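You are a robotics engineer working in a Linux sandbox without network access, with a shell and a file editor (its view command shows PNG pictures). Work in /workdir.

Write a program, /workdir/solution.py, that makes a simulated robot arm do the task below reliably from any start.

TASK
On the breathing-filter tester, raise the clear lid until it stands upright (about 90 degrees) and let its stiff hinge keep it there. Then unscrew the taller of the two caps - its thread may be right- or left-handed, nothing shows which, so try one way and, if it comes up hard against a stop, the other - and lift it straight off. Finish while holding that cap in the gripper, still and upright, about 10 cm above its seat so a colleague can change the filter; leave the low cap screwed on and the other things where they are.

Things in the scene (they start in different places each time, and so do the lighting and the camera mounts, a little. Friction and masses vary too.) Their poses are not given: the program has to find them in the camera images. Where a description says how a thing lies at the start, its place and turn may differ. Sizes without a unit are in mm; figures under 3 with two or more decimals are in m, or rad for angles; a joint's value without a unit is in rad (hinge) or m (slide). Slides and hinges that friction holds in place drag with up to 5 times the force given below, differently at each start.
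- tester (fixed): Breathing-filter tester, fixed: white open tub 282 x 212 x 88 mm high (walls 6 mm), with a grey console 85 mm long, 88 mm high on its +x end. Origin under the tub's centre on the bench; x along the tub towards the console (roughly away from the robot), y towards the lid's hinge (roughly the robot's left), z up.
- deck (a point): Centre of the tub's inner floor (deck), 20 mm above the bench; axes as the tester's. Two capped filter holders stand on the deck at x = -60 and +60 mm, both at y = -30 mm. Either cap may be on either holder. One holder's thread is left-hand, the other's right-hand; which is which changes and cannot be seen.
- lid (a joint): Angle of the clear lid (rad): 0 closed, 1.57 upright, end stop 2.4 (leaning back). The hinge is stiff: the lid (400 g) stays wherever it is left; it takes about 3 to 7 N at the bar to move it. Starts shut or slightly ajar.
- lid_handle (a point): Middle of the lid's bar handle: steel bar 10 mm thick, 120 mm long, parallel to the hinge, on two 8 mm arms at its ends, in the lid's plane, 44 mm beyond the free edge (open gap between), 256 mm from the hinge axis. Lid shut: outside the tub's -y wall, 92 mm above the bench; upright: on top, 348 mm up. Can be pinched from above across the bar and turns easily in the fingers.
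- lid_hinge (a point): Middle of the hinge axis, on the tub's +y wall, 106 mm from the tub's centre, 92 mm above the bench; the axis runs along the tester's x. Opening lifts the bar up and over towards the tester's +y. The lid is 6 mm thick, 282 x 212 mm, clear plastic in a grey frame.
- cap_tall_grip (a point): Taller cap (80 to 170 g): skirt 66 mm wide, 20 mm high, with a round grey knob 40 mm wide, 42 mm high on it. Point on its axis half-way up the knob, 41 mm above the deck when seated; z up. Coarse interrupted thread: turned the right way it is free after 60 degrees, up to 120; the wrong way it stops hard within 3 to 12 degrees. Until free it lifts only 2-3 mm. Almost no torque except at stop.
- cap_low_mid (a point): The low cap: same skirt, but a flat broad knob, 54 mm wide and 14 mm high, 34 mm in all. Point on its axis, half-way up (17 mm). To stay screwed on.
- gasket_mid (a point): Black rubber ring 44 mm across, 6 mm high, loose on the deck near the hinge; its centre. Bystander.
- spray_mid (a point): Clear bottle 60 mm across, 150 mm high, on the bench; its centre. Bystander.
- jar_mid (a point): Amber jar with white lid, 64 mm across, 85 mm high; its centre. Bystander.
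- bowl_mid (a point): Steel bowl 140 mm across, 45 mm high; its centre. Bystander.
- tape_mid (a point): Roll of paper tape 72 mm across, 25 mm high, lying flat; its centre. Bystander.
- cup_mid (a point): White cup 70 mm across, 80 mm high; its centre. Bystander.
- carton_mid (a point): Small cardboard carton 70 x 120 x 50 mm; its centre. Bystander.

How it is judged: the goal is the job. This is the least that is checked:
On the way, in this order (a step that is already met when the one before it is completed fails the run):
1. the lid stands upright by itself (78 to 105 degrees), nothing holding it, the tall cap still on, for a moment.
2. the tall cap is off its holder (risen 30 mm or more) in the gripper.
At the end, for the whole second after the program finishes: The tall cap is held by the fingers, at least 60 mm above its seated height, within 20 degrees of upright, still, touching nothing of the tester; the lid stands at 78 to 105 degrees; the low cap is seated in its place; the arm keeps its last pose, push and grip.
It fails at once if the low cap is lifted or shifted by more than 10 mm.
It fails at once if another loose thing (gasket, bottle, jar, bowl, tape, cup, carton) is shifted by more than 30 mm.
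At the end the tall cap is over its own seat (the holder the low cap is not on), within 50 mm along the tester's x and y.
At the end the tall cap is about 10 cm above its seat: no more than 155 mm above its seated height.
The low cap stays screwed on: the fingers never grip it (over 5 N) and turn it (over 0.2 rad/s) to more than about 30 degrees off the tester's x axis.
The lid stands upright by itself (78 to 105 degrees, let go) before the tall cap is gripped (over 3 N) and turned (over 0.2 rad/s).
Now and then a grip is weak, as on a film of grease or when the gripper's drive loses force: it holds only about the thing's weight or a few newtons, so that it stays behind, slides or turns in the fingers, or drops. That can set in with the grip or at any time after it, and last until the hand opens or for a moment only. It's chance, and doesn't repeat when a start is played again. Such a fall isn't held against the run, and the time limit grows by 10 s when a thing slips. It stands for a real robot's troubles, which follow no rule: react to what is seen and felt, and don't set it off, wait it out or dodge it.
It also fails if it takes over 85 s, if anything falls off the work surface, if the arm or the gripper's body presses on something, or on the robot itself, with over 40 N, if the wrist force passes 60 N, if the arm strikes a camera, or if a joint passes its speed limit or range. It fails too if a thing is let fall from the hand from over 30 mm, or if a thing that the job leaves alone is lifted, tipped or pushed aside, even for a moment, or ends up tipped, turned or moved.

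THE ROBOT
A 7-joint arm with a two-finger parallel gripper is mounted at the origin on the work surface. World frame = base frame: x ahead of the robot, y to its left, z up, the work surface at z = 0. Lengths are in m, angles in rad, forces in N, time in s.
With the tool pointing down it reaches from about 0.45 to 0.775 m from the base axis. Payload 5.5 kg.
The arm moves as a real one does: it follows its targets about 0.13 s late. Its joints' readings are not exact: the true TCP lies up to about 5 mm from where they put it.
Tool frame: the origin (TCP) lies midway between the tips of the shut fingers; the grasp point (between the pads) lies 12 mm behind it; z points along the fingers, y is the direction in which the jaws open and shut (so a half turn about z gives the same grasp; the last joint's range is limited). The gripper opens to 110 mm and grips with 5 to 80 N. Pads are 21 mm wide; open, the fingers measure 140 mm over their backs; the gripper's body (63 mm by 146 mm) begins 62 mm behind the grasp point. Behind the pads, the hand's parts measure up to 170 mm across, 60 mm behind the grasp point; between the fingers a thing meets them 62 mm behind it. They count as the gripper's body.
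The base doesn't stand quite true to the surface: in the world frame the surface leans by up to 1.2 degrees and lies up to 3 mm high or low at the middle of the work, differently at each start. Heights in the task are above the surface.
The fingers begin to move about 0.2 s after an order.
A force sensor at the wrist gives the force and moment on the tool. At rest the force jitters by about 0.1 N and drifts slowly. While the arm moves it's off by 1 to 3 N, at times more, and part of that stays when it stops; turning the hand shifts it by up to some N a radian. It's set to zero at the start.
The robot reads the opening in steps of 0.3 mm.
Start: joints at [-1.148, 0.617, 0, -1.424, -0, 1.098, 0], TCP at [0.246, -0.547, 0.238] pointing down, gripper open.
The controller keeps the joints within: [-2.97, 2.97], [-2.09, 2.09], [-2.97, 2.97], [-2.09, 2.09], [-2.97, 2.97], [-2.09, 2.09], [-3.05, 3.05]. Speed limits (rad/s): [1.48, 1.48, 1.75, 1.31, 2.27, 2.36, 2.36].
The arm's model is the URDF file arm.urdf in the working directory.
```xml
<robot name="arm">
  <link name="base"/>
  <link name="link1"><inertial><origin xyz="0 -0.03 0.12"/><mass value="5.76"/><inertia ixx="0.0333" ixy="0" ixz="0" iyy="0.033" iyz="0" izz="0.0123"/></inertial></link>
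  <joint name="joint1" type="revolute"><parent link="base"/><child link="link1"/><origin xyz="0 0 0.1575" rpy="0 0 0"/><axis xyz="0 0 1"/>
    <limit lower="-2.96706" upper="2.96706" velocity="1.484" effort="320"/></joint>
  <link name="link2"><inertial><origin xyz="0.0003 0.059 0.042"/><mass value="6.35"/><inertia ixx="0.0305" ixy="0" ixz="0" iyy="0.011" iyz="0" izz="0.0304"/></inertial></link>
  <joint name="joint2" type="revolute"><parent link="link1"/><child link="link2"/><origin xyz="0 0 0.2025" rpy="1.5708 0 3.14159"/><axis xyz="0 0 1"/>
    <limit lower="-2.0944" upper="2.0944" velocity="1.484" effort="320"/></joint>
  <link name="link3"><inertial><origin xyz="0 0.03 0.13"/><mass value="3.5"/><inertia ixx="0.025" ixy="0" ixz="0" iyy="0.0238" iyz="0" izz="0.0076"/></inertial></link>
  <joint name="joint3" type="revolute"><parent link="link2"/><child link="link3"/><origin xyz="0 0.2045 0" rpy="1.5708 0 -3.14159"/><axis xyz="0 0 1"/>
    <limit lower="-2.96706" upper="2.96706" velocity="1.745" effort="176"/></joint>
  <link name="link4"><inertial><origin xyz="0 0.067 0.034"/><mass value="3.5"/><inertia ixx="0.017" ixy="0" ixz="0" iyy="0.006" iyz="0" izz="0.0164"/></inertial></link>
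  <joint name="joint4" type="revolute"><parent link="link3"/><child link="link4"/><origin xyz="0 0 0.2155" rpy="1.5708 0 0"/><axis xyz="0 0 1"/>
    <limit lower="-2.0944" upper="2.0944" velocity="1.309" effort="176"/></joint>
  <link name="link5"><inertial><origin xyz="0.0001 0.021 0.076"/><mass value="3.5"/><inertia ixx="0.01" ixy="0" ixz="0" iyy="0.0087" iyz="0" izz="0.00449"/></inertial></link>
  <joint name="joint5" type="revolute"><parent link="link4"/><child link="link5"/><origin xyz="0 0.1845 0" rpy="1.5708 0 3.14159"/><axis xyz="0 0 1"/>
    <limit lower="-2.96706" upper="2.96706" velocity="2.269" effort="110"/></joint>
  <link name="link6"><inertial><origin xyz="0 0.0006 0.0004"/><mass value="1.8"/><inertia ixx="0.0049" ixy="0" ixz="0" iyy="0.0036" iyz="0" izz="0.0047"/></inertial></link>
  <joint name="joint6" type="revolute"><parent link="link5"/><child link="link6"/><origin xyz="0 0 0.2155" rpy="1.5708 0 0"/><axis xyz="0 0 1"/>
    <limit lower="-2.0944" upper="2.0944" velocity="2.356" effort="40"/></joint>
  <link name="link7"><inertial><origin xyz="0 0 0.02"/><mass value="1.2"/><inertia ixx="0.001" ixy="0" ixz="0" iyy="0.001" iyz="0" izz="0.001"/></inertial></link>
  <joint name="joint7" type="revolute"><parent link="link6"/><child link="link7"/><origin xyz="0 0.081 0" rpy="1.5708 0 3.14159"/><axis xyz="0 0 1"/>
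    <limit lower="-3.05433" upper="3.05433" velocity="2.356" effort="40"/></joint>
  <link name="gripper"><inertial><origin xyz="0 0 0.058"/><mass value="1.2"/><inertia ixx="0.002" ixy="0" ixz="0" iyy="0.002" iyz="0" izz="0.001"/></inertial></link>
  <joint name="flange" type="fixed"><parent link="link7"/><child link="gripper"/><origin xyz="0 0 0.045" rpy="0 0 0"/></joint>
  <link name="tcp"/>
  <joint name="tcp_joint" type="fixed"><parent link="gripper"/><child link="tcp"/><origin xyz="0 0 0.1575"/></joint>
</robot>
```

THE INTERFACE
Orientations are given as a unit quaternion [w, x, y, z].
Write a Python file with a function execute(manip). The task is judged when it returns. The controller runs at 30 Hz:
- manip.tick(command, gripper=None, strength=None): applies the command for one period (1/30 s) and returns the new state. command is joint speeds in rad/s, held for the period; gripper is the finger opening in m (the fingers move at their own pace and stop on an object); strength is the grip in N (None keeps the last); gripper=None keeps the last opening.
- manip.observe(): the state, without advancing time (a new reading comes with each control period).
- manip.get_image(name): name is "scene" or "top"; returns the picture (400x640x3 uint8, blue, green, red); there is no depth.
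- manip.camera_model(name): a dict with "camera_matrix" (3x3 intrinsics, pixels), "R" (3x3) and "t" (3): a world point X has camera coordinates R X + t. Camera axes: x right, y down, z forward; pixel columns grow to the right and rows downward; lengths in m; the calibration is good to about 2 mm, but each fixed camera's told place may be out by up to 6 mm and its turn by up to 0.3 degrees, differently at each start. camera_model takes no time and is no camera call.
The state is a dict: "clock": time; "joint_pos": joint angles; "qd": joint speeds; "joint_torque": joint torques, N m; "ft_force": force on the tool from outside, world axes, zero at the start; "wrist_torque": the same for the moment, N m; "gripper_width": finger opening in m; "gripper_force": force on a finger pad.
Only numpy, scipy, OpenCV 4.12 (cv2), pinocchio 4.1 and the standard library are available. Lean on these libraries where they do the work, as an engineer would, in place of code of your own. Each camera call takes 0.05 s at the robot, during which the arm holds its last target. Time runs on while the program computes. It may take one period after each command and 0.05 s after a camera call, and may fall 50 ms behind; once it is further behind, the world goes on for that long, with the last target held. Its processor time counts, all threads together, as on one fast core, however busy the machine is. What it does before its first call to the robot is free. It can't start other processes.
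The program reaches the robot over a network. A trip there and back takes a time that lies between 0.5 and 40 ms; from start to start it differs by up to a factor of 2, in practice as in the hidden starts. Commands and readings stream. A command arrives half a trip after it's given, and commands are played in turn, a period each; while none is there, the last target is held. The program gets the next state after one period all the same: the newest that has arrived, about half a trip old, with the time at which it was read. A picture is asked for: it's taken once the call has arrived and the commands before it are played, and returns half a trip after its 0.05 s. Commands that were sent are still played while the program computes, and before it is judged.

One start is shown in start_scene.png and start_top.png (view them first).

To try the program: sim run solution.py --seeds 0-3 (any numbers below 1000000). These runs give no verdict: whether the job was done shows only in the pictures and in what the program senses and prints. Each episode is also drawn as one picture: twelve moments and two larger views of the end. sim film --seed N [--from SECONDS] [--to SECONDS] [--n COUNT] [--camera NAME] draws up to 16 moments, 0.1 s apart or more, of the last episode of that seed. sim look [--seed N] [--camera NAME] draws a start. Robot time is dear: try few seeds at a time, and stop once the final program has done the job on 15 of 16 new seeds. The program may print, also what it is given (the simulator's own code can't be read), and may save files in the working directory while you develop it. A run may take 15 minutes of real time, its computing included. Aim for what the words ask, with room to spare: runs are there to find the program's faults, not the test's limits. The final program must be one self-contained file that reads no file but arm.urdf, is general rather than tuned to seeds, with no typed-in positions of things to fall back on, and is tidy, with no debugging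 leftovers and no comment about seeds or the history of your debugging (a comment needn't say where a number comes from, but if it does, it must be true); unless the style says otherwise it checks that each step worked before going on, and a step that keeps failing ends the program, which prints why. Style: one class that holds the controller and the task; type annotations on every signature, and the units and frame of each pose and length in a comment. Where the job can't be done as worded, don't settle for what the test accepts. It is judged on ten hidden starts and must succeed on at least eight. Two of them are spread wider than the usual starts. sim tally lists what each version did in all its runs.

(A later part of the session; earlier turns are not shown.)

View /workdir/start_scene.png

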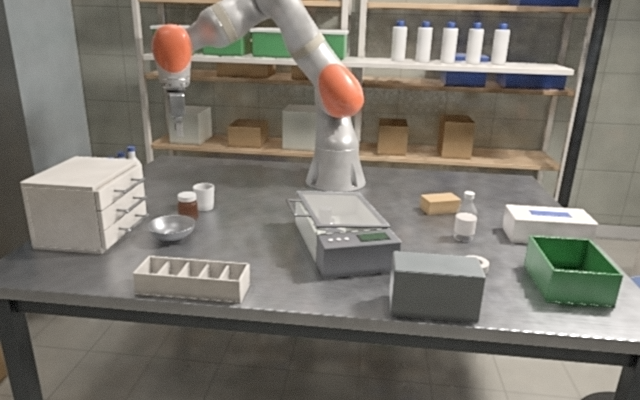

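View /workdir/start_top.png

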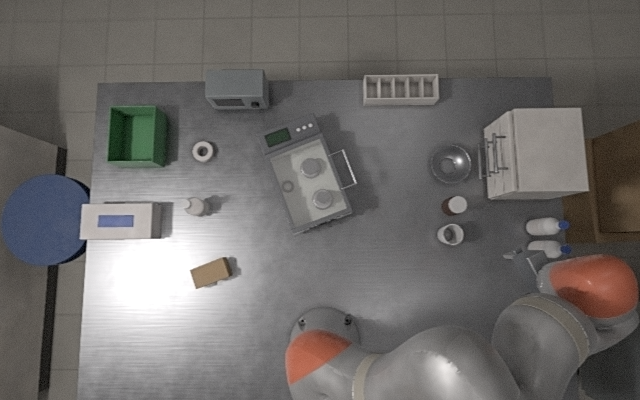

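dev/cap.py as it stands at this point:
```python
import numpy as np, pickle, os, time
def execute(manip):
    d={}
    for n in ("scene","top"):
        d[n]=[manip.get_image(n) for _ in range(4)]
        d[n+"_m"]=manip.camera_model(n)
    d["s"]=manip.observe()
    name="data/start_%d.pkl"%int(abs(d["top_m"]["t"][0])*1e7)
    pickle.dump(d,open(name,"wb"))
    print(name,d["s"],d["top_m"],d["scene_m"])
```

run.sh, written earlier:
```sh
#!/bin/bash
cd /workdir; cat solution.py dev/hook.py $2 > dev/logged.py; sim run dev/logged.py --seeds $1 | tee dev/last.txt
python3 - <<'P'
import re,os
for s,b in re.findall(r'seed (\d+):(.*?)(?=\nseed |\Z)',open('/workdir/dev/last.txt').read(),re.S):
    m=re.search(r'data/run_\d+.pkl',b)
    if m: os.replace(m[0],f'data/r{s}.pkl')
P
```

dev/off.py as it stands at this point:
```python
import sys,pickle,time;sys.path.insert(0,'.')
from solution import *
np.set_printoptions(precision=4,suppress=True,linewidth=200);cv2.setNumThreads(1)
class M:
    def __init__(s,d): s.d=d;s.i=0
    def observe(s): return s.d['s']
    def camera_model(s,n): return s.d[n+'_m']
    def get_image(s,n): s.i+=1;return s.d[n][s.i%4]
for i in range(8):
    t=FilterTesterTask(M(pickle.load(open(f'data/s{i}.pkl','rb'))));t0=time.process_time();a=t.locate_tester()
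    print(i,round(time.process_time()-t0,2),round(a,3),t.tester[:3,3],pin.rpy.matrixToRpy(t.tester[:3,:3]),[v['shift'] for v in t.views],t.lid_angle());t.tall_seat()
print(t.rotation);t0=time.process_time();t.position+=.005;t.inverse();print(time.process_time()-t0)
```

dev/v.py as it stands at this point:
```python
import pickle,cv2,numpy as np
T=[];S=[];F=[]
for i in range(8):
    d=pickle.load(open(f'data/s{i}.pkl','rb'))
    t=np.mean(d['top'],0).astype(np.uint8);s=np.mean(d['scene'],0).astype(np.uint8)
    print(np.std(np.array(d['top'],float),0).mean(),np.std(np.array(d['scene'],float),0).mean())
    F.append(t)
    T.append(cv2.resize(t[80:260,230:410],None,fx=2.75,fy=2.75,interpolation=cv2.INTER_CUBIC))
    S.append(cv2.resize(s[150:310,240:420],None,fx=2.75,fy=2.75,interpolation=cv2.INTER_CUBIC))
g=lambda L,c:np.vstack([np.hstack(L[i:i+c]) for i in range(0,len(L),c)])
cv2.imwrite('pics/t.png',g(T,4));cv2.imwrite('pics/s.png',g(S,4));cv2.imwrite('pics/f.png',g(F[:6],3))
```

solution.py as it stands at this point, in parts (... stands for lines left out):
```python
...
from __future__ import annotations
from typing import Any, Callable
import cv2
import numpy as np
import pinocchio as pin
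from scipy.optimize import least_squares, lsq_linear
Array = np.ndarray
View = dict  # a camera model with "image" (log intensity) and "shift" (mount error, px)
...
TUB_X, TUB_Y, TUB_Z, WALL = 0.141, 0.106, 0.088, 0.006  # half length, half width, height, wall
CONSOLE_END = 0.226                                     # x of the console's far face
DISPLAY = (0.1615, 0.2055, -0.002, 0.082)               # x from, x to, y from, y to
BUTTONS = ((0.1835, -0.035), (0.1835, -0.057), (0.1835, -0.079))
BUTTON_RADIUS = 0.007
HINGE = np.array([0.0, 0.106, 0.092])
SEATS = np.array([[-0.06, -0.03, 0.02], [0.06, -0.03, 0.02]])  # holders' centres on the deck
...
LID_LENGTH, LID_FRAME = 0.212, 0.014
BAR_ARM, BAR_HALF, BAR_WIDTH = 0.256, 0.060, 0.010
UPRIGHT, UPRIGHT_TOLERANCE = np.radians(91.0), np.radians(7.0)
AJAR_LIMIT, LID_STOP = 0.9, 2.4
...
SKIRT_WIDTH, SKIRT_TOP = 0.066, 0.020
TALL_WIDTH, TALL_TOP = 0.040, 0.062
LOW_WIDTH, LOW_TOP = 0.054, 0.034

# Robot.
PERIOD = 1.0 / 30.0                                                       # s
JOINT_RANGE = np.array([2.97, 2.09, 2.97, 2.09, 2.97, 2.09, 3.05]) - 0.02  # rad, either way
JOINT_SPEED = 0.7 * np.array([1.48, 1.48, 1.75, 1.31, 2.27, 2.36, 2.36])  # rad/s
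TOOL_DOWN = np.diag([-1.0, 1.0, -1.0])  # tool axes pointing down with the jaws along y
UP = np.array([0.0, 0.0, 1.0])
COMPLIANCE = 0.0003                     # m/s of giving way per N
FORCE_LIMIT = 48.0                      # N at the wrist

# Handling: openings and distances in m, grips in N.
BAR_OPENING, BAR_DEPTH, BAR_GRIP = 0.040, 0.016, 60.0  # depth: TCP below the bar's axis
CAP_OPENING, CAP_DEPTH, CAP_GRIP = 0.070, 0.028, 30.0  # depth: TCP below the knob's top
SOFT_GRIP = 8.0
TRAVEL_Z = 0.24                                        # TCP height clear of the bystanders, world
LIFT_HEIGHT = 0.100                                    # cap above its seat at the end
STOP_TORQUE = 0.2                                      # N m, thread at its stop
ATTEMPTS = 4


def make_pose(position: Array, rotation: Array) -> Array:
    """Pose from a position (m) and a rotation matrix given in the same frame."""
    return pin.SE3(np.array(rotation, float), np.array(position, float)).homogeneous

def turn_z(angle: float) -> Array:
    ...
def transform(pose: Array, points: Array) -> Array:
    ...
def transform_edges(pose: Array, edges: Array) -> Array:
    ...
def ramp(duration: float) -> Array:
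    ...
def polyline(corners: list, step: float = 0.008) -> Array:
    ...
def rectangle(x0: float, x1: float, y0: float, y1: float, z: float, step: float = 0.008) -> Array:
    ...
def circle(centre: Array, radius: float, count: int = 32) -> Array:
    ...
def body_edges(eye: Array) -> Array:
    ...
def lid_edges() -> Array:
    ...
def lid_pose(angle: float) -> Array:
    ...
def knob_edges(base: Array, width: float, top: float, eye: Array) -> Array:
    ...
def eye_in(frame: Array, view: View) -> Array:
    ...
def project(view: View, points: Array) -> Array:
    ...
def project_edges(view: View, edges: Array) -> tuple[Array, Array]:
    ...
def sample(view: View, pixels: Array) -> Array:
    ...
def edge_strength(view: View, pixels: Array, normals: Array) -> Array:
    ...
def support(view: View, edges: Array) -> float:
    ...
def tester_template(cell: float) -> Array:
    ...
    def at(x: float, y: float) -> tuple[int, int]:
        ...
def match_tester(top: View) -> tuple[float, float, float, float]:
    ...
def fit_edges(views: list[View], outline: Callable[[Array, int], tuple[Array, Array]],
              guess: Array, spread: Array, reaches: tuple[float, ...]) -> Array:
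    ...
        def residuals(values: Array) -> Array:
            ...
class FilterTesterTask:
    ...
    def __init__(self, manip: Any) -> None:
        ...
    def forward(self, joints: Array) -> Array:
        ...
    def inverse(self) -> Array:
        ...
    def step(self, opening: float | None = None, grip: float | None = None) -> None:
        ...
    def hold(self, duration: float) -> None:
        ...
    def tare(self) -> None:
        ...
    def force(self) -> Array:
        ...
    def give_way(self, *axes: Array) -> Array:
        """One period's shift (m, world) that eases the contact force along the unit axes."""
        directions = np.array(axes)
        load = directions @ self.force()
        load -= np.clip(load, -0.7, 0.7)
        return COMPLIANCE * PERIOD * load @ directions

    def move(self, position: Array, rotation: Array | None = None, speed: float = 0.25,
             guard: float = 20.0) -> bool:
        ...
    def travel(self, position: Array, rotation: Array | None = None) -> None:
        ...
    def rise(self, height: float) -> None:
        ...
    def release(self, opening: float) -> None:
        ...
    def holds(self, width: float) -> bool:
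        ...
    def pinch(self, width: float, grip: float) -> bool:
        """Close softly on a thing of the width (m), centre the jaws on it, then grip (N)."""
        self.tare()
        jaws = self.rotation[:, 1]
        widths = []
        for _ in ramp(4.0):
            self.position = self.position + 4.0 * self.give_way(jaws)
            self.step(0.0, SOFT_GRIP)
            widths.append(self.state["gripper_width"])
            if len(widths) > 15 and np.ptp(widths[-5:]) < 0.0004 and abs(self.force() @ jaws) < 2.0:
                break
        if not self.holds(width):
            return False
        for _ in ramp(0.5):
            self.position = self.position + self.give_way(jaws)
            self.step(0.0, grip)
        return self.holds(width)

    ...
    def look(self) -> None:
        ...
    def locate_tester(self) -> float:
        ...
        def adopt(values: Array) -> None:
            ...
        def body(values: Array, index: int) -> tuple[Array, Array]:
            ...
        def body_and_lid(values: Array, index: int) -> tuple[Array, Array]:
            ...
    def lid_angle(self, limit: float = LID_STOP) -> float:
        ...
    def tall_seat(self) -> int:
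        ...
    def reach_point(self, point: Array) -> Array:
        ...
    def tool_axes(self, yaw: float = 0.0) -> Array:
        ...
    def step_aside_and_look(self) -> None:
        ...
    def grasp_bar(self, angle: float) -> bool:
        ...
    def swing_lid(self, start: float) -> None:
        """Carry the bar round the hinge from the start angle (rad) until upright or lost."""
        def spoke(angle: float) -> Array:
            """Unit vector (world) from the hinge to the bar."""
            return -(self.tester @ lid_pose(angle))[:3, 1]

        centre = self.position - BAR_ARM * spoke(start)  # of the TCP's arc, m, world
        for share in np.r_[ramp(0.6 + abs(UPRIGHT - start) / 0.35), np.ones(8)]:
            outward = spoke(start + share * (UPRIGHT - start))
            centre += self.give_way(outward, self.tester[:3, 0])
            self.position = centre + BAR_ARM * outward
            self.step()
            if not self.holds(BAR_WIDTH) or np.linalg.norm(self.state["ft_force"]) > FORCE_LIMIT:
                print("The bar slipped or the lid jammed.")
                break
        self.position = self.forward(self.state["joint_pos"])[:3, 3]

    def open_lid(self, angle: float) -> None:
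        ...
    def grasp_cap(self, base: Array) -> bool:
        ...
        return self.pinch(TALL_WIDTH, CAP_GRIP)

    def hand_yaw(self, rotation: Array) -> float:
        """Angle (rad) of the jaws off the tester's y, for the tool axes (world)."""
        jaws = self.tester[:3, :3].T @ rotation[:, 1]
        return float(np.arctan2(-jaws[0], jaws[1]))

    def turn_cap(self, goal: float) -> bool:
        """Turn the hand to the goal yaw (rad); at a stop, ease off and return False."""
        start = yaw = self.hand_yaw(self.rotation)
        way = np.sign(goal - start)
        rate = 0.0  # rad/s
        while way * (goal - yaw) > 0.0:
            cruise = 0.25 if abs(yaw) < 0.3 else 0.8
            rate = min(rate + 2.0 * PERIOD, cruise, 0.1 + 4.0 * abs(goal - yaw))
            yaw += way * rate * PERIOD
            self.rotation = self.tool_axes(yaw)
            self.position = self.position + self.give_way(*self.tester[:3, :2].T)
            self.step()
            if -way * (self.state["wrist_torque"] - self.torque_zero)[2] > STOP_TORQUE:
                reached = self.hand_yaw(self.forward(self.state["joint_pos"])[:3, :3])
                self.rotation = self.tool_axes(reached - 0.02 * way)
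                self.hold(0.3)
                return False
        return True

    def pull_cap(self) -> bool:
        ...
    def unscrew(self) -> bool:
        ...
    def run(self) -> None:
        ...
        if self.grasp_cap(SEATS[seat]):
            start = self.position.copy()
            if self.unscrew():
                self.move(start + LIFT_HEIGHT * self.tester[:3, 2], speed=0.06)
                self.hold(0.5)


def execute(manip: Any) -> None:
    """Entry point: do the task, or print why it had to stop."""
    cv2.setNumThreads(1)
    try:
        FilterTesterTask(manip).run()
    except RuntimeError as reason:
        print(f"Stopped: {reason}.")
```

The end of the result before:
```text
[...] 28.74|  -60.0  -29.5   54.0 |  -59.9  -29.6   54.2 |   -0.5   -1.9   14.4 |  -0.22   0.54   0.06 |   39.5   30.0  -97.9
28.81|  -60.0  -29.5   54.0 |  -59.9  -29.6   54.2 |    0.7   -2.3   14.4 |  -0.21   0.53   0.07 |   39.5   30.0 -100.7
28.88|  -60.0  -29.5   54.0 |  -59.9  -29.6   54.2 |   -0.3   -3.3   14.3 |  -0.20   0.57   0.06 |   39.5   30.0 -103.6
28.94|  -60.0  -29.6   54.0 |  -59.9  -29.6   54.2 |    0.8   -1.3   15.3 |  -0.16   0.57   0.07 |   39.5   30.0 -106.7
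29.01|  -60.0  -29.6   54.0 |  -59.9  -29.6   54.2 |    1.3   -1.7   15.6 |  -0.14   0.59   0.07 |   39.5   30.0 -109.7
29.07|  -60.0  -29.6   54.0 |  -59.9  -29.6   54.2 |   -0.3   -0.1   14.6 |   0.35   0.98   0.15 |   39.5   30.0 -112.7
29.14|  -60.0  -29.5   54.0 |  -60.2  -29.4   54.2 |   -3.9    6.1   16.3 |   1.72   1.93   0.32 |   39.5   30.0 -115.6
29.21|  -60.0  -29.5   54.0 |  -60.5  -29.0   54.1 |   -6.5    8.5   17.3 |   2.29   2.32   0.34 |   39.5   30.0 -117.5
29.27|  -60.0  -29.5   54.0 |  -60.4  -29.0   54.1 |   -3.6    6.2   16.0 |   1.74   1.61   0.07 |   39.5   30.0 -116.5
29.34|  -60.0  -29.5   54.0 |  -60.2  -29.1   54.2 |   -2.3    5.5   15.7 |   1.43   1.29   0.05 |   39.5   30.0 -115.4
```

```bash
cd /workdir; cat > dev/p1.py <<'E'
s=open('solution.py').read()
def rep(a,b):
    global s
    assert s.count(a)==1,a
    s=s.replace(a,b)
rep("COMPLIANCE = 0.0003                     # m/s of giving way per N","COMPLIANCE = 1e-4 * np.array([3, 3, 1])  # m/s of giving way per N, world axes")
rep("0.040, 0.016, 60.0","0.040, 0.019, 60.0")
rep("0.070, 0.028, 30.0","0.070, 0.029, 40.0")
rep("return COMPLIANCE * PERIOD * load @ directions","return PERIOD * (load * (directions ** 2 @ COMPLIANCE)) @ directions")
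rep("4.0 * self.give_way(jaws)","1.7 * self.give_way(jaws)")
rep("""            outward = spoke(start + share * (UPRIGHT - start))
""","""            swung = share * (UPRIGHT - start)
            outward = spoke(start + swung)
            rolled = abs(swung) * BAR_WIDTH / 2  # the turning bar rolls down the pad that pushes it
""")
rep("self.position = centre + BAR_ARM * outward","self.position = centre + BAR_ARM * outward + rolled * UP")
i=s.index("    def turn_cap");j=s.index("def execute")
s=s[:i]+'''    def turn_cap(self, angle: float) -> float:
        """Turn the hand by the angle (rad), or ease off at a stop; return how far it went (rad)."""
        start, way = self.hand_yaw(self.rotation), np.sign(angle)
        turned = 0.0
        while turned < abs(angle):
            turned += PERIOD * min(0.15 + 1.5 * turned, 0.8, 0.1 + 4.0 * (abs(angle) - turned))
            self.rotation = self.tool_axes(start + way * turned)
            self.position = self.position + self.give_way(*np.eye(3))
            self.step()
            if -way * (self.state["wrist_torque"] - self.torque_zero)[2] > STOP_TORQUE:
                reached = self.hand_yaw(self.forward(self.state["joint_pos"])[:3, :3])
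                self.rotation = self.tool_axes(reached - 0.06 * way)
                break
        for _ in ramp(0.3):
            self.position = self.position + self.give_way(*np.eye(3))
            self.step()
        return turned

    def pull_cap(self) -> bool:
        """Draw the cap clear of its thread; if that still holds, go back and return False."""
        start = self.position.copy()
        axis = self.tester[:3, 2]
        while (risen := (self.position - start) @ axis) < SKIRT_TOP:
            speed = 0.004 + 2.0 * max(risen - 0.005, 0.0)  # m/s, slow through the thread's play
            self.position = self.position + speed * PERIOD * axis + self.give_way(*np.eye(3)[:2])
            self.step()
            if self.force() @ axis < -PULL_LIMIT:
                self.position = start
                self.hold(0.3)
                return False
        return True

    def unscrew(self) -> bool:
        """Try one way and, if that does not free the cap, the other; True once it is drawn off."""
        if self.turn_cap(FREE_TURN) > 2 * STOP_SLACK and self.pull_cap():
            return True
        self.turn_cap(-FREE_TURN - STOP_SLACK / 2)
        return self.pull_cap()

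    def lift_cap(self, seat: int) -> bool:
        """Bring the cap to rest above the seat; False if it is lost on the way."""
        self.travel(self.reach_point(SEATS[seat] + (TALL_TOP - CAP_DEPTH + LIFT_HEIGHT) * UP))
        self.hold(0.6)
        return self.holds(TALL_WIDTH)

    def run(self) -> None:
        self.open_lid(self.locate_tester())
        seat = self.tall_seat()
        if self.grasp_cap(SEATS[seat]):
            self.touch_offset += self.position - self.reach_point(SEATS[seat] + (TALL_TOP - CAP_DEPTH) * UP)
            if self.unscrew():
                self.lift_cap(seat)


'''+s[j:]
rep("ATTEMPTS = 4","""PULL_LIMIT = 9.0                                       # N, thread still engaged
FREE_TURN, STOP_SLACK = np.radians([90.0, 12.0])       # middle of the free range; most turn to a stop
ATTEMPTS = 4""")
rep("        self.travel(self.reach_point(SEATS[seat] + (TALL_TOP - CAP_DEPTH + LIFT_HEIGHT) * UP))","        self.move(self.reach_point(SEATS[seat] + (TALL_TOP - CAP_DEPTH + LIFT_HEIGHT) * UP), speed=0.06)")
open('solution.py','w').write(s)
E
python3 dev/p1.py
cat > dev/drop.py <<'E'

_r=FilterTesterTask.run
def _run(self):
    _r(self);self.look()
    if self.holds(TALL_WIDTH):
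        self.step(0.043,5);self.hold(1.0)
    self.release(CAP_OPENING);self.step_aside_and_look()
FilterTesterTask.run=_run
E
dev/run.sh 0-3 dev/drop.py
```

```text
seed 0: ran (37.75 s, 0.68 s of it while the program computed)
  peaks (forces smoothed over 0.04 s; joint_speed as a share of its limit): {'wrist_N': 16.1, 'joint_speed': 0.7}
  printed:
      0.0-  0.0 locate_tester() -> 0.2604853316542303 at [ -42.3 -542.4  238. ] w 110.5 g 0.0 pk 0.0
      5.1-  6.8 pinch(0.01, 60.0) -> True at [   0.  -138.6  138.9] w 9.1 g 60.0 pk 15.9
      6.8- 11.5 swing_lid(0.26,) -> None at [  0.  110.4 339.3] w 9.1 g 60.0 pk 18.7
    The lid stands at 89 degrees.
    seat scores [1.1552203297615051, 0.7016831338405609]
     14.4- 14.4 tall_seat() -> 0 at [ -47.2 -383.3  400.4] w 39.9 g 0.0 pk 0.0
     18.5- 20.0 pinch(0.04, 8.0) -> True at [-60.1 -30.1  53. ] w 39.9 g 8.0 pk 7.7
     22.0- 23.5 pinch(0.04, 40.0) -> True at [-60.1 -30.   53. ] w 39.5 g 40.0 pk 4.6
     23.5- 24.2 turn_cap(1.571,) -> 0.08856491423232356 at [-60.3 -29.4  53.1] w 39.5 g 40.0 pk 9.3
     24.2- 27.5 turn_cap(-1.676,) -> 1.6759355211142806 at [-59.9 -29.4  53.4] w 39.5 g 40.0 pk 4.1
     27.5- 29.8 pull_cap() -> True at [-58.9 -29.1  73.8] w 39.5 g 40.0 pk 2.8
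     29.8- 31.8 lift_cap(0,) -> True at [-60.1 -30.  153. ] w 39.5 g 40.0 pk 3.2
      0.0- 31.8 run() -> None at [-60.1 -30.  153. ] w 39.5 g 40.0 pk 18.7
    data/run_152202.pkl [ 0.4902 -0.0604  0.0007] [ 0.0024  0.0019 -0.3876] [array([-0.0219, -0.4884]), array([-0.051 , -1.5794])]
seed 1: ran (37.48 s, 0.95 s of it while the program computed)
  peaks (forces smoothed over 0.04 s; joint_speed as a share of its limit): {'wrist_N': 13.2, 'joint_speed': 0.7}
  printed:
      0.0-  0.0 locate_tester() -> 0.24734010789900548 at [-431.  -399.7  229.1] w 110.5 g 0.0 pk 0.0
      5.8-  7.3 pinch(0.01, 60.0) -> True at [   0.4 -143.5  135.7] w 9.1 g 60.0 pk 15.7
      7.3- 12.0 swing_lid(0.247,) -> None at [ -2.8 108.1 336.7] w 9.1 g 60.0 pk 12.9
    The lid stands at 90 degrees.
    seat scores [0.6116447448730469, 1.067327082157135]
     14.9- 14.9 tall_seat() -> 1 at [-295.9 -267.6  390. ] w 39.9 g 0.0 pk 0.0
     19.1- 20.6 pinch(0.04, 8.0) -> True at [ 60.6 -30.   53. ] w 39.9 g 8.0 pk 1.7
     22.6- 24.1 pinch(0.04, 40.0) -> True at [ 60.6 -30.1  53. ] w 39.5 g 40.0 pk 2.2
     24.1- 27.2 turn_cap(1.571,) -> 1.5709531776009953 at [ 60.5 -30.   53.2] w 39.5 g 40.0 pk 3.4
     27.2- 29.6 pull_cap() -> True at [ 59.9 -29.8  73.5] w 39.5 g 40.0 pk 3.5
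     29.6- 31.5 lift_cap(1,) -> True at [ 60.6 -30.1 153. ] w 39.5 g 40.0 pk 3.8
      0.0- 31.5 run() -> None at [ 60.6 -30.1 153. ] w 39.5 g 40.0 pk 15.7
    data/run_282488.pkl [ 0.5068 -0.0246 -0.0014] [-0.0001  0.0228  0.3544] [array([-0.9233,  0.6671]), array([-1.3629,  1.8418])]
seed 2: ran (38.98 s, 0.55 s of it while the program computed)
  peaks (forces smoothed over 0.04 s; joint_speed as a share of its limit): {'wrist_N': 20.63, 'joint_speed': 0.7}
  printed:
      0.0-  0.0 locate_tester() -> -0.01918952093500691 at [-115.8 -640.5  240.7] w 110.5 g 0.0 pk 0.0
      5.5-  7.0 pinch(0.01, 60.0) -> True at [   0.  -149.3   68.1] w 9.1 g 60.0 pk 17.1
      7.0- 12.5 swing_lid(-0.019,) -> None at [  0.4 115.7 330.2] w 9.1 g 60.0 pk 23.4
    The lid stands at 91 degrees.
    seat scores [1.0561623275279999, 0.8020392656326294]
     15.6- 15.6 tall_seat() -> 0 at [ -70.2 -409.4  393.2] w 39.9 g 0.0 pk 0.0
     19.6- 21.1 pinch(0.04, 8.0) -> True at [-60.1 -30.2  53. ] w 39.9 g 8.0 pk 2.3
     23.1- 24.6 pinch(0.04, 40.0) -> True at [-60.1 -30.   53. ] w 39.5 g 40.0 pk 3.0
     24.6- 25.4 turn_cap(1.571,) -> 0.11828745883819355 at [-60.4 -29.   53. ] w 39.5 g 40.0 pk 11.3
     25.4- 28.7 turn_cap(-1.676,) -> 1.6759355211142806 at [-60.9 -29.6  53.3] w 39.5 g 40.0 pk 6.7
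     28.7- 31.1 pull_cap() -> True at [-61.2 -29.7  73.7] w 39.5 g 40.0 pk 2.8
     31.1- 33.0 lift_cap(0,) -> True at [-60.1 -30.  153. ] w 39.5 g 40.0 pk 2.9
      0.0- 33.0 run() -> None at [-60.1 -30.  153. ] w 39.5 g 40.0 pk 23.4
    data/run_178437.pkl [0.5616 0.0237 0.0004] [ 0.0056  0.     -0.3262] [array([ 0.215 , -0.3414]), array([ 0.1729, -0.6961])]
seed 3: ran (38.67 s, 0.68 s of it while the program computed)
  peaks (forces smoothed over 0.04 s; joint_speed as a share of its limit): {'wrist_N': 16.01, 'joint_speed': 0.7}
  printed:
      0.0-  0.0 locate_tester() -> 0.0987837377024407 at [-326.6 -398.5  236.8] w 110.5 g 0.0 pk 0.0
      5.2-  7.3 pinch(0.01, 60.0) -> True at [   0.  -142.    98.2] w 9.1 g 60.0 pk 18.0
      7.3- 12.4 swing_lid(0.099,) -> None at [ -5.7 119.  332.5] w 9.1 g 60.0 pk 17.4
    The lid stands at 92 degrees.
    seat scores [0.6022043824195862, 1.025905817747116]
     15.4- 15.4 tall_seat() -> 1 at [-308.7 -281.7  391.6] w 39.9 g 0.0 pk 0.0
     19.8- 21.2 pinch(0.04, 8.0) -> True at [ 60.  -29.9  53. ] w 39.9 g 8.0 pk 1.3
     23.2- 25.2 pinch(0.04, 40.0) -> True at [ 60.  -27.9  53. ] w 39.5 g 39.9 pk 22.8
     25.2- 28.3 turn_cap(1.571,) -> 1.5709531776009953 at [ 59.7 -28.1  53.4] w 39.5 g 39.8 pk 4.8
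     28.3- 30.7 pull_cap() -> True at [ 59.7 -28.1  73.8] w 39.5 g 39.9 pk 2.7
     30.7- 32.6 lift_cap(1,) -> True at [ 60.  -27.9 153. ] w 39.5 g 39.9 pk 2.6
      0.0- 32.6 run() -> None at [ 60.  -27.9 153. ] w 39.5 g 39.9 pk 22.8
    data/run_223168.pkl [ 0.5467 -0.1291 -0.0001] [-0.0021  0.      0.0641] [array([ 0.3541, -0.0966]), array([0.4263, 0.4037])]
seed 0 drawn, picture: /workdir/pics/film_13_0.png
seed 1 drawn, picture: /workdir/pics/film_13_1.png
seed 2 drawn, picture: /workdir/pics/film_13_2.png
seed 3 drawn, picture: /workdir/pics/film_13_3.png
4 run
```

```bash
cd /workdir; cat > dev/lk.py <<'E'
import sys,pickle;sys.path.insert(0,'.')
from solution import *
rows=[]
idx=[int(x) for x in sys.argv[1].split(',')]
for s in sys.argv[2:]:
    L=pickle.load(open(f'data/r{s}.pkl','rb'));row=[]
    for k in idx:
        for v,im in zip(L['views'],L['looks'][k]):
            im=np.clip(np.exp(im.astype(np.float32))-10,0,255).astype(np.uint8)
            c=project(v,transform(L['tester'],np.array([0,-.0,.11]))).astype(int)-52
            row.append(cv2.resize(im[c[1]:c[1]+104,c[0]:c[0]+104],None,fx=3.1,fy=3.1,interpolation=cv2.INTER_CUBIC))
    rows.append(np.hstack(row))
cv2.imwrite('pics/l.png',np.vstack(rows))
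E
python3 dev/lk.py 1,2,3 0 1 2 3
```

View /workdir/pics/l.png

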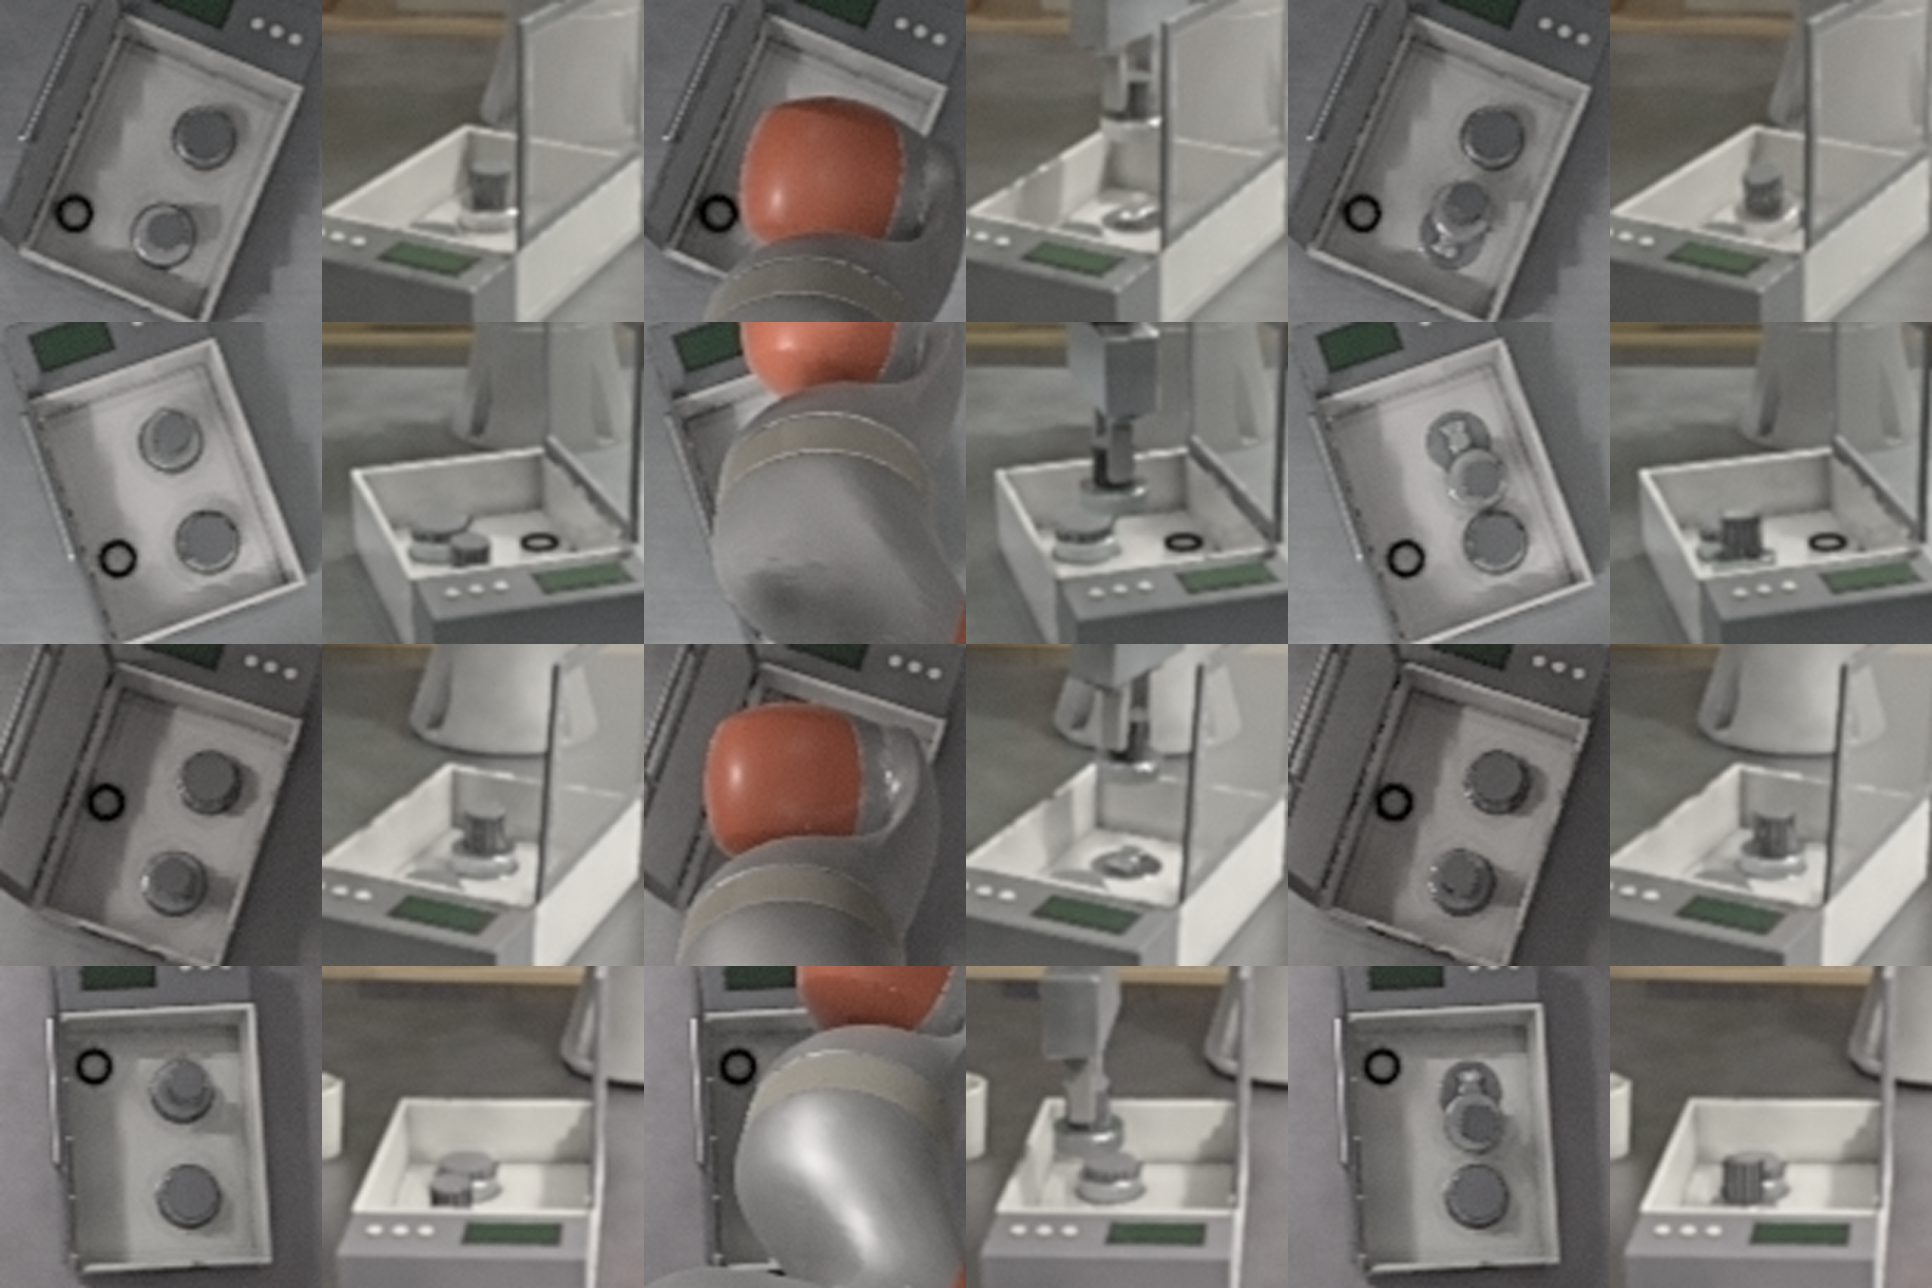

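```bash
cd /workdir; sed -i 's/print(name.*/print(name)/' dev/cap.py; sim run dev/cap.py --seeds 8-27 > dev/last.txt; python3 - <<'P'
import re,os
for s,b in re.findall(r'seed (\d+):(.*?)(?=\nseed |\Z)',open('/workdir/dev/last.txt').read(),re.S):
    m=re.search(r'data/start_\d+.pkl',b)
    if m: os.replace(m[0],f'data/s{s}.pkl')
P
cat > dev/off.py <<'E'
import os;os.environ['OMP_NUM_THREADS']=os.environ['OPENBLAS_NUM_THREADS']='1'
import sys,pickle,time;sys.path.insert(0,'.')
from solution import *
from multiprocessing import Pool
np.set_printoptions(precision=3,suppress=True,linewidth=200);cv2.setNumThreads(1)
class M:
    def __init__(s,d,i): s.d=d;s.i=i
    def observe(s): return s.d['s']
    def camera_model(s,n): return s.d[n+'_m']
    def get_image(s,n): s.i+=1;return s.d[n][s.i%4]
def f(i):
    d=pickle.load(open(f'data/s{i}.pkl','rb'));A=[];P=[]
    for k in (2,1,0):
        t=FilterTesterTask(M(d,k));a=t.locate_tester();A.append(a);P.append(t.tester[:3,3]*1e3)
    ims=[]
    for v in t.views:
        e=np.vstack([body_edges(eye_in(t.tester,v)),transform_edges(lid_pose(a),t.lid_model)])
        uv=project(v,transform(t.tester,e[:,:3]));c=((uv.max(0)+uv.min(0))/2).astype(int)-70
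        im=cv2.resize(np.mean(d[v['name']],0).astype(np.uint8)[c[1]:c[1]+140,c[0]:c[0]+140],None,fx=2,fy=2,interpolation=cv2.INTER_CUBIC)
        for x,y in np.clip(np.round((uv-c+.5)*2-.5).astype(int),0,279): im[y,x]=(0,0,255)
        cv2.putText(im,str(i),(3,15),0,.5,(0,255,255));ims.append(im)
    return f"{i} match {match_tester(t.views[0])[0]:.2f} lid {np.array(A)} {t.lid_angle():.2f} {P[-1].round()} ptp {np.ptp(P,axis=0).round(1)} {pin.rpy.matrixToRpy(t.tester[:3,:3])} {np.array([v['shift'] for v in t.views]).ravel().round(1)}",ims
R=Pool(4).map(f,range(28))
for r in R: print(r[0])
g=lambda L,c:np.vstack([np.hstack(L[i:i+c]) for i in range(0,len(L),c)])
cv2.imwrite('pics/t.png',g([r[1][0] for r in R],7));cv2.imwrite('pics/s.png',g([r[1][1] for r in R],7))
E
python3 dev/off.py
```

View /workdir/pics/s.png

```text
0 match 0.87 lid [0.261 0.26  0.261] 0.26 [490. -61.   1.] ptp [0.1 0.  0. ] [ 0.002  0.002 -0.387] [-0.  -0.5 -0.  -1.6]
1 match 0.90 lid [0.213 0.213 0.213] 0.19 [507. -24.  -2.] ptp [0. 0. 0.] [-0.002  0.014  0.355] [-1.   0.6 -1.4  2.5]
2 match 0.91 lid [-0.019 -0.019 -0.019] 0.00 [562.  24.   0.] ptp [0.1 0.  0. ] [ 0.005 -0.001 -0.325] [ 0.2 -0.3  0.1 -0.6]
3 match 0.88 lid [0.099 0.098 0.1  ] 0.10 [ 547. -129.   -0.] ptp [0.2 0.  0. ] [-0.002 -0.     0.064] [ 0.3 -0.1  0.4  0.5]
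4 match 0.84 lid [0.129 0.13  0.13 ] 0.13 [570. -33.   0.] ptp [0.1 0.  0. ] [ 0.002  0.001 -0.338] [-0.1 -0.5 -0.3 -1.6]
5 match 0.85 lid [0.268 0.266 0.266] 0.27 [530. 116.   0.] ptp [0.  0.2 0. ] [ 0.006 -0.    -0.179] [-0.5 -0.1 -0.9 -0.5]
6 match 0.88 lid [0.116 0.116 0.105] 0.10 [506.  47.   0.] ptp [0.3 0.2 0.2] [-0.001  0.005 -0.103] [-0.8 -0.1 -1.3 -0.3]
7 match 0.73 lid [0.262 0.262 0.262] 0.27 [486. 155.   1.] ptp [0.1 0.  0. ] [ 0.011  0.002 -0.221] [ 0.5 -0.3  1.4 -1.9]
8 match 0.91 lid [0.065 0.064 0.064] 0.07 [514.  72.  -1.] ptp [0.  0.1 0.1] [-0.006  0.008  0.228] [0.4 0.5 0.5 2.4]
9 match 0.91 lid [0.189 0.189 0.188] 0.18 [526.  30.  -0.] ptp [0.1 0.1 0. ] [0.003 0.013 0.215] [-0.1  0.  -0.1 -0.2]
10 match 0.90 lid [0.048 0.047 0.047] 0.04 [594.   2.  -0.] ptp [0.1 0.  0. ] [ 0.003  0.02  -0.282] [0.5 0.2 0.8 0.7]
11 match 0.81 lid [0.298 0.298 0.297] 0.29 [ 473. -101.   -1.] ptp [0.1 0.1 0. ] [-0.005  0.    -0.38 ] [-1.   0.3 -1.8  0.6]
12 match 0.88 lid [0.14  0.139 0.14 ] 0.14 [632.  93.  -0.] ptp [0.1 0.1 0. ] [-0.008 -0.001 -0.262] [-0.7  0.2 -0.9  0.8]
13 match 0.89 lid [0.274 0.273 0.274] 0.27 [591. -45.  -0.] ptp [0.1 0.1 0. ] [ 0.001  0.005 -0.193] [-0.4  0.2 -0.9  0. ]
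14 match 0.83 lid [0.303 0.304 0.303] 0.29 [551. -31.  -0.] ptp [0.1 0.1 0. ] [-0.004  0.002  0.289] [-0.4 -0.  -0.7  0. ]
15 match 0.82 lid [0.268 0.268 0.267] 0.28 [560. 153.  -0.] ptp [0.1 0.2 0. ] [ 0.005  0.008 -0.368] [0.1 0.3 0.4 0.5]
16 match 0.83 lid [0.278 0.277 0.276] 0.29 [521.  27.  -1.] ptp [0.2 0.2 0. ] [-0.006  0.008 -0.124] [0.9 0.5 1.3 2.1]
17 match 0.90 lid [0.173 0.173 0.174] 0.17 [ 489. -127.   -1.] ptp [0.2 0.  0. ] [ 0.008  0.009 -0.112] [-0.7  0.5 -0.9  1.1]
18 match 0.89 lid [-0.002 -0.002 -0.002] 0.00 [604.  82.  -0.] ptp [0. 0. 0.] [-0.001 -0.006 -0.339] [ 0.2 -0.1  0.3  0. ]
19 match 0.88 lid [0.257 0.257 0.257] 0.25 [600.  -3.   1.] ptp [0.1 0.  0. ] [ 0.009 -0.002 -0.354] [-1.  -0.4 -0.9 -1.8]
20 match 0.88 lid [0.068 0.068 0.068] 0.07 [546. -43.   0.] ptp [0.1 0.1 0. ] [-0.008 -0.004  0.019] [ 0.6 -0.3  1.1  0.6]
21 match 0.57 lid [-0.002  0.443 -0.   ] 0.01 [668. 245.   0.] ptp [1.8 1.9 0.1] [0.001 0.    0.319] [-0.2 -0.2 -0.2 -0.6]
22 match 0.81 lid [0.207 0.21  0.209] 0.24 [566. -63.  -1.] ptp [0.2 0.  0. ] [-0.003  0.007  0.121] [ 0.8 -0.   0.8  0.8]
23 match 0.82 lid [0.135 0.135 0.138] 0.13 [502.  51.   0.] ptp [0.2 0.1 0. ] [ 0.001 -0.002 -0.315] [ 0.5 -0.1  0.8 -0.2]
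24 match 0.89 lid [0.074 0.074 0.074] 0.07 [580. -77.  -0.] ptp [0.1 0.1 0. ] [0.003 0.005 0.004] [-0.8  0.2 -1.4  0.3]
25 match 0.75 lid [0.026 0.03  0.026] 0.06 [ 566. -161.   -1.] ptp [0.1 0.1 0. ] [-0.003  0.017 -0.105] [-0.2  0.6 -0.3  0.9]
26 match 0.87 lid [0.176 0.178 0.184] 0.19 [583. -49.  -1.] ptp [0.2 0.2 0.2] [-0.006  0.015  0.159] [-0.5  0.3 -0.7  2. ]
27 match 0.77 lid [0.056 0.018 0.018] 0.06 [596.  80.   0.] ptp [0.2 0.  0.1] [ 0.01   0.001 -0.141] [ 0.6 -0.3  1.2 -0.4]
```

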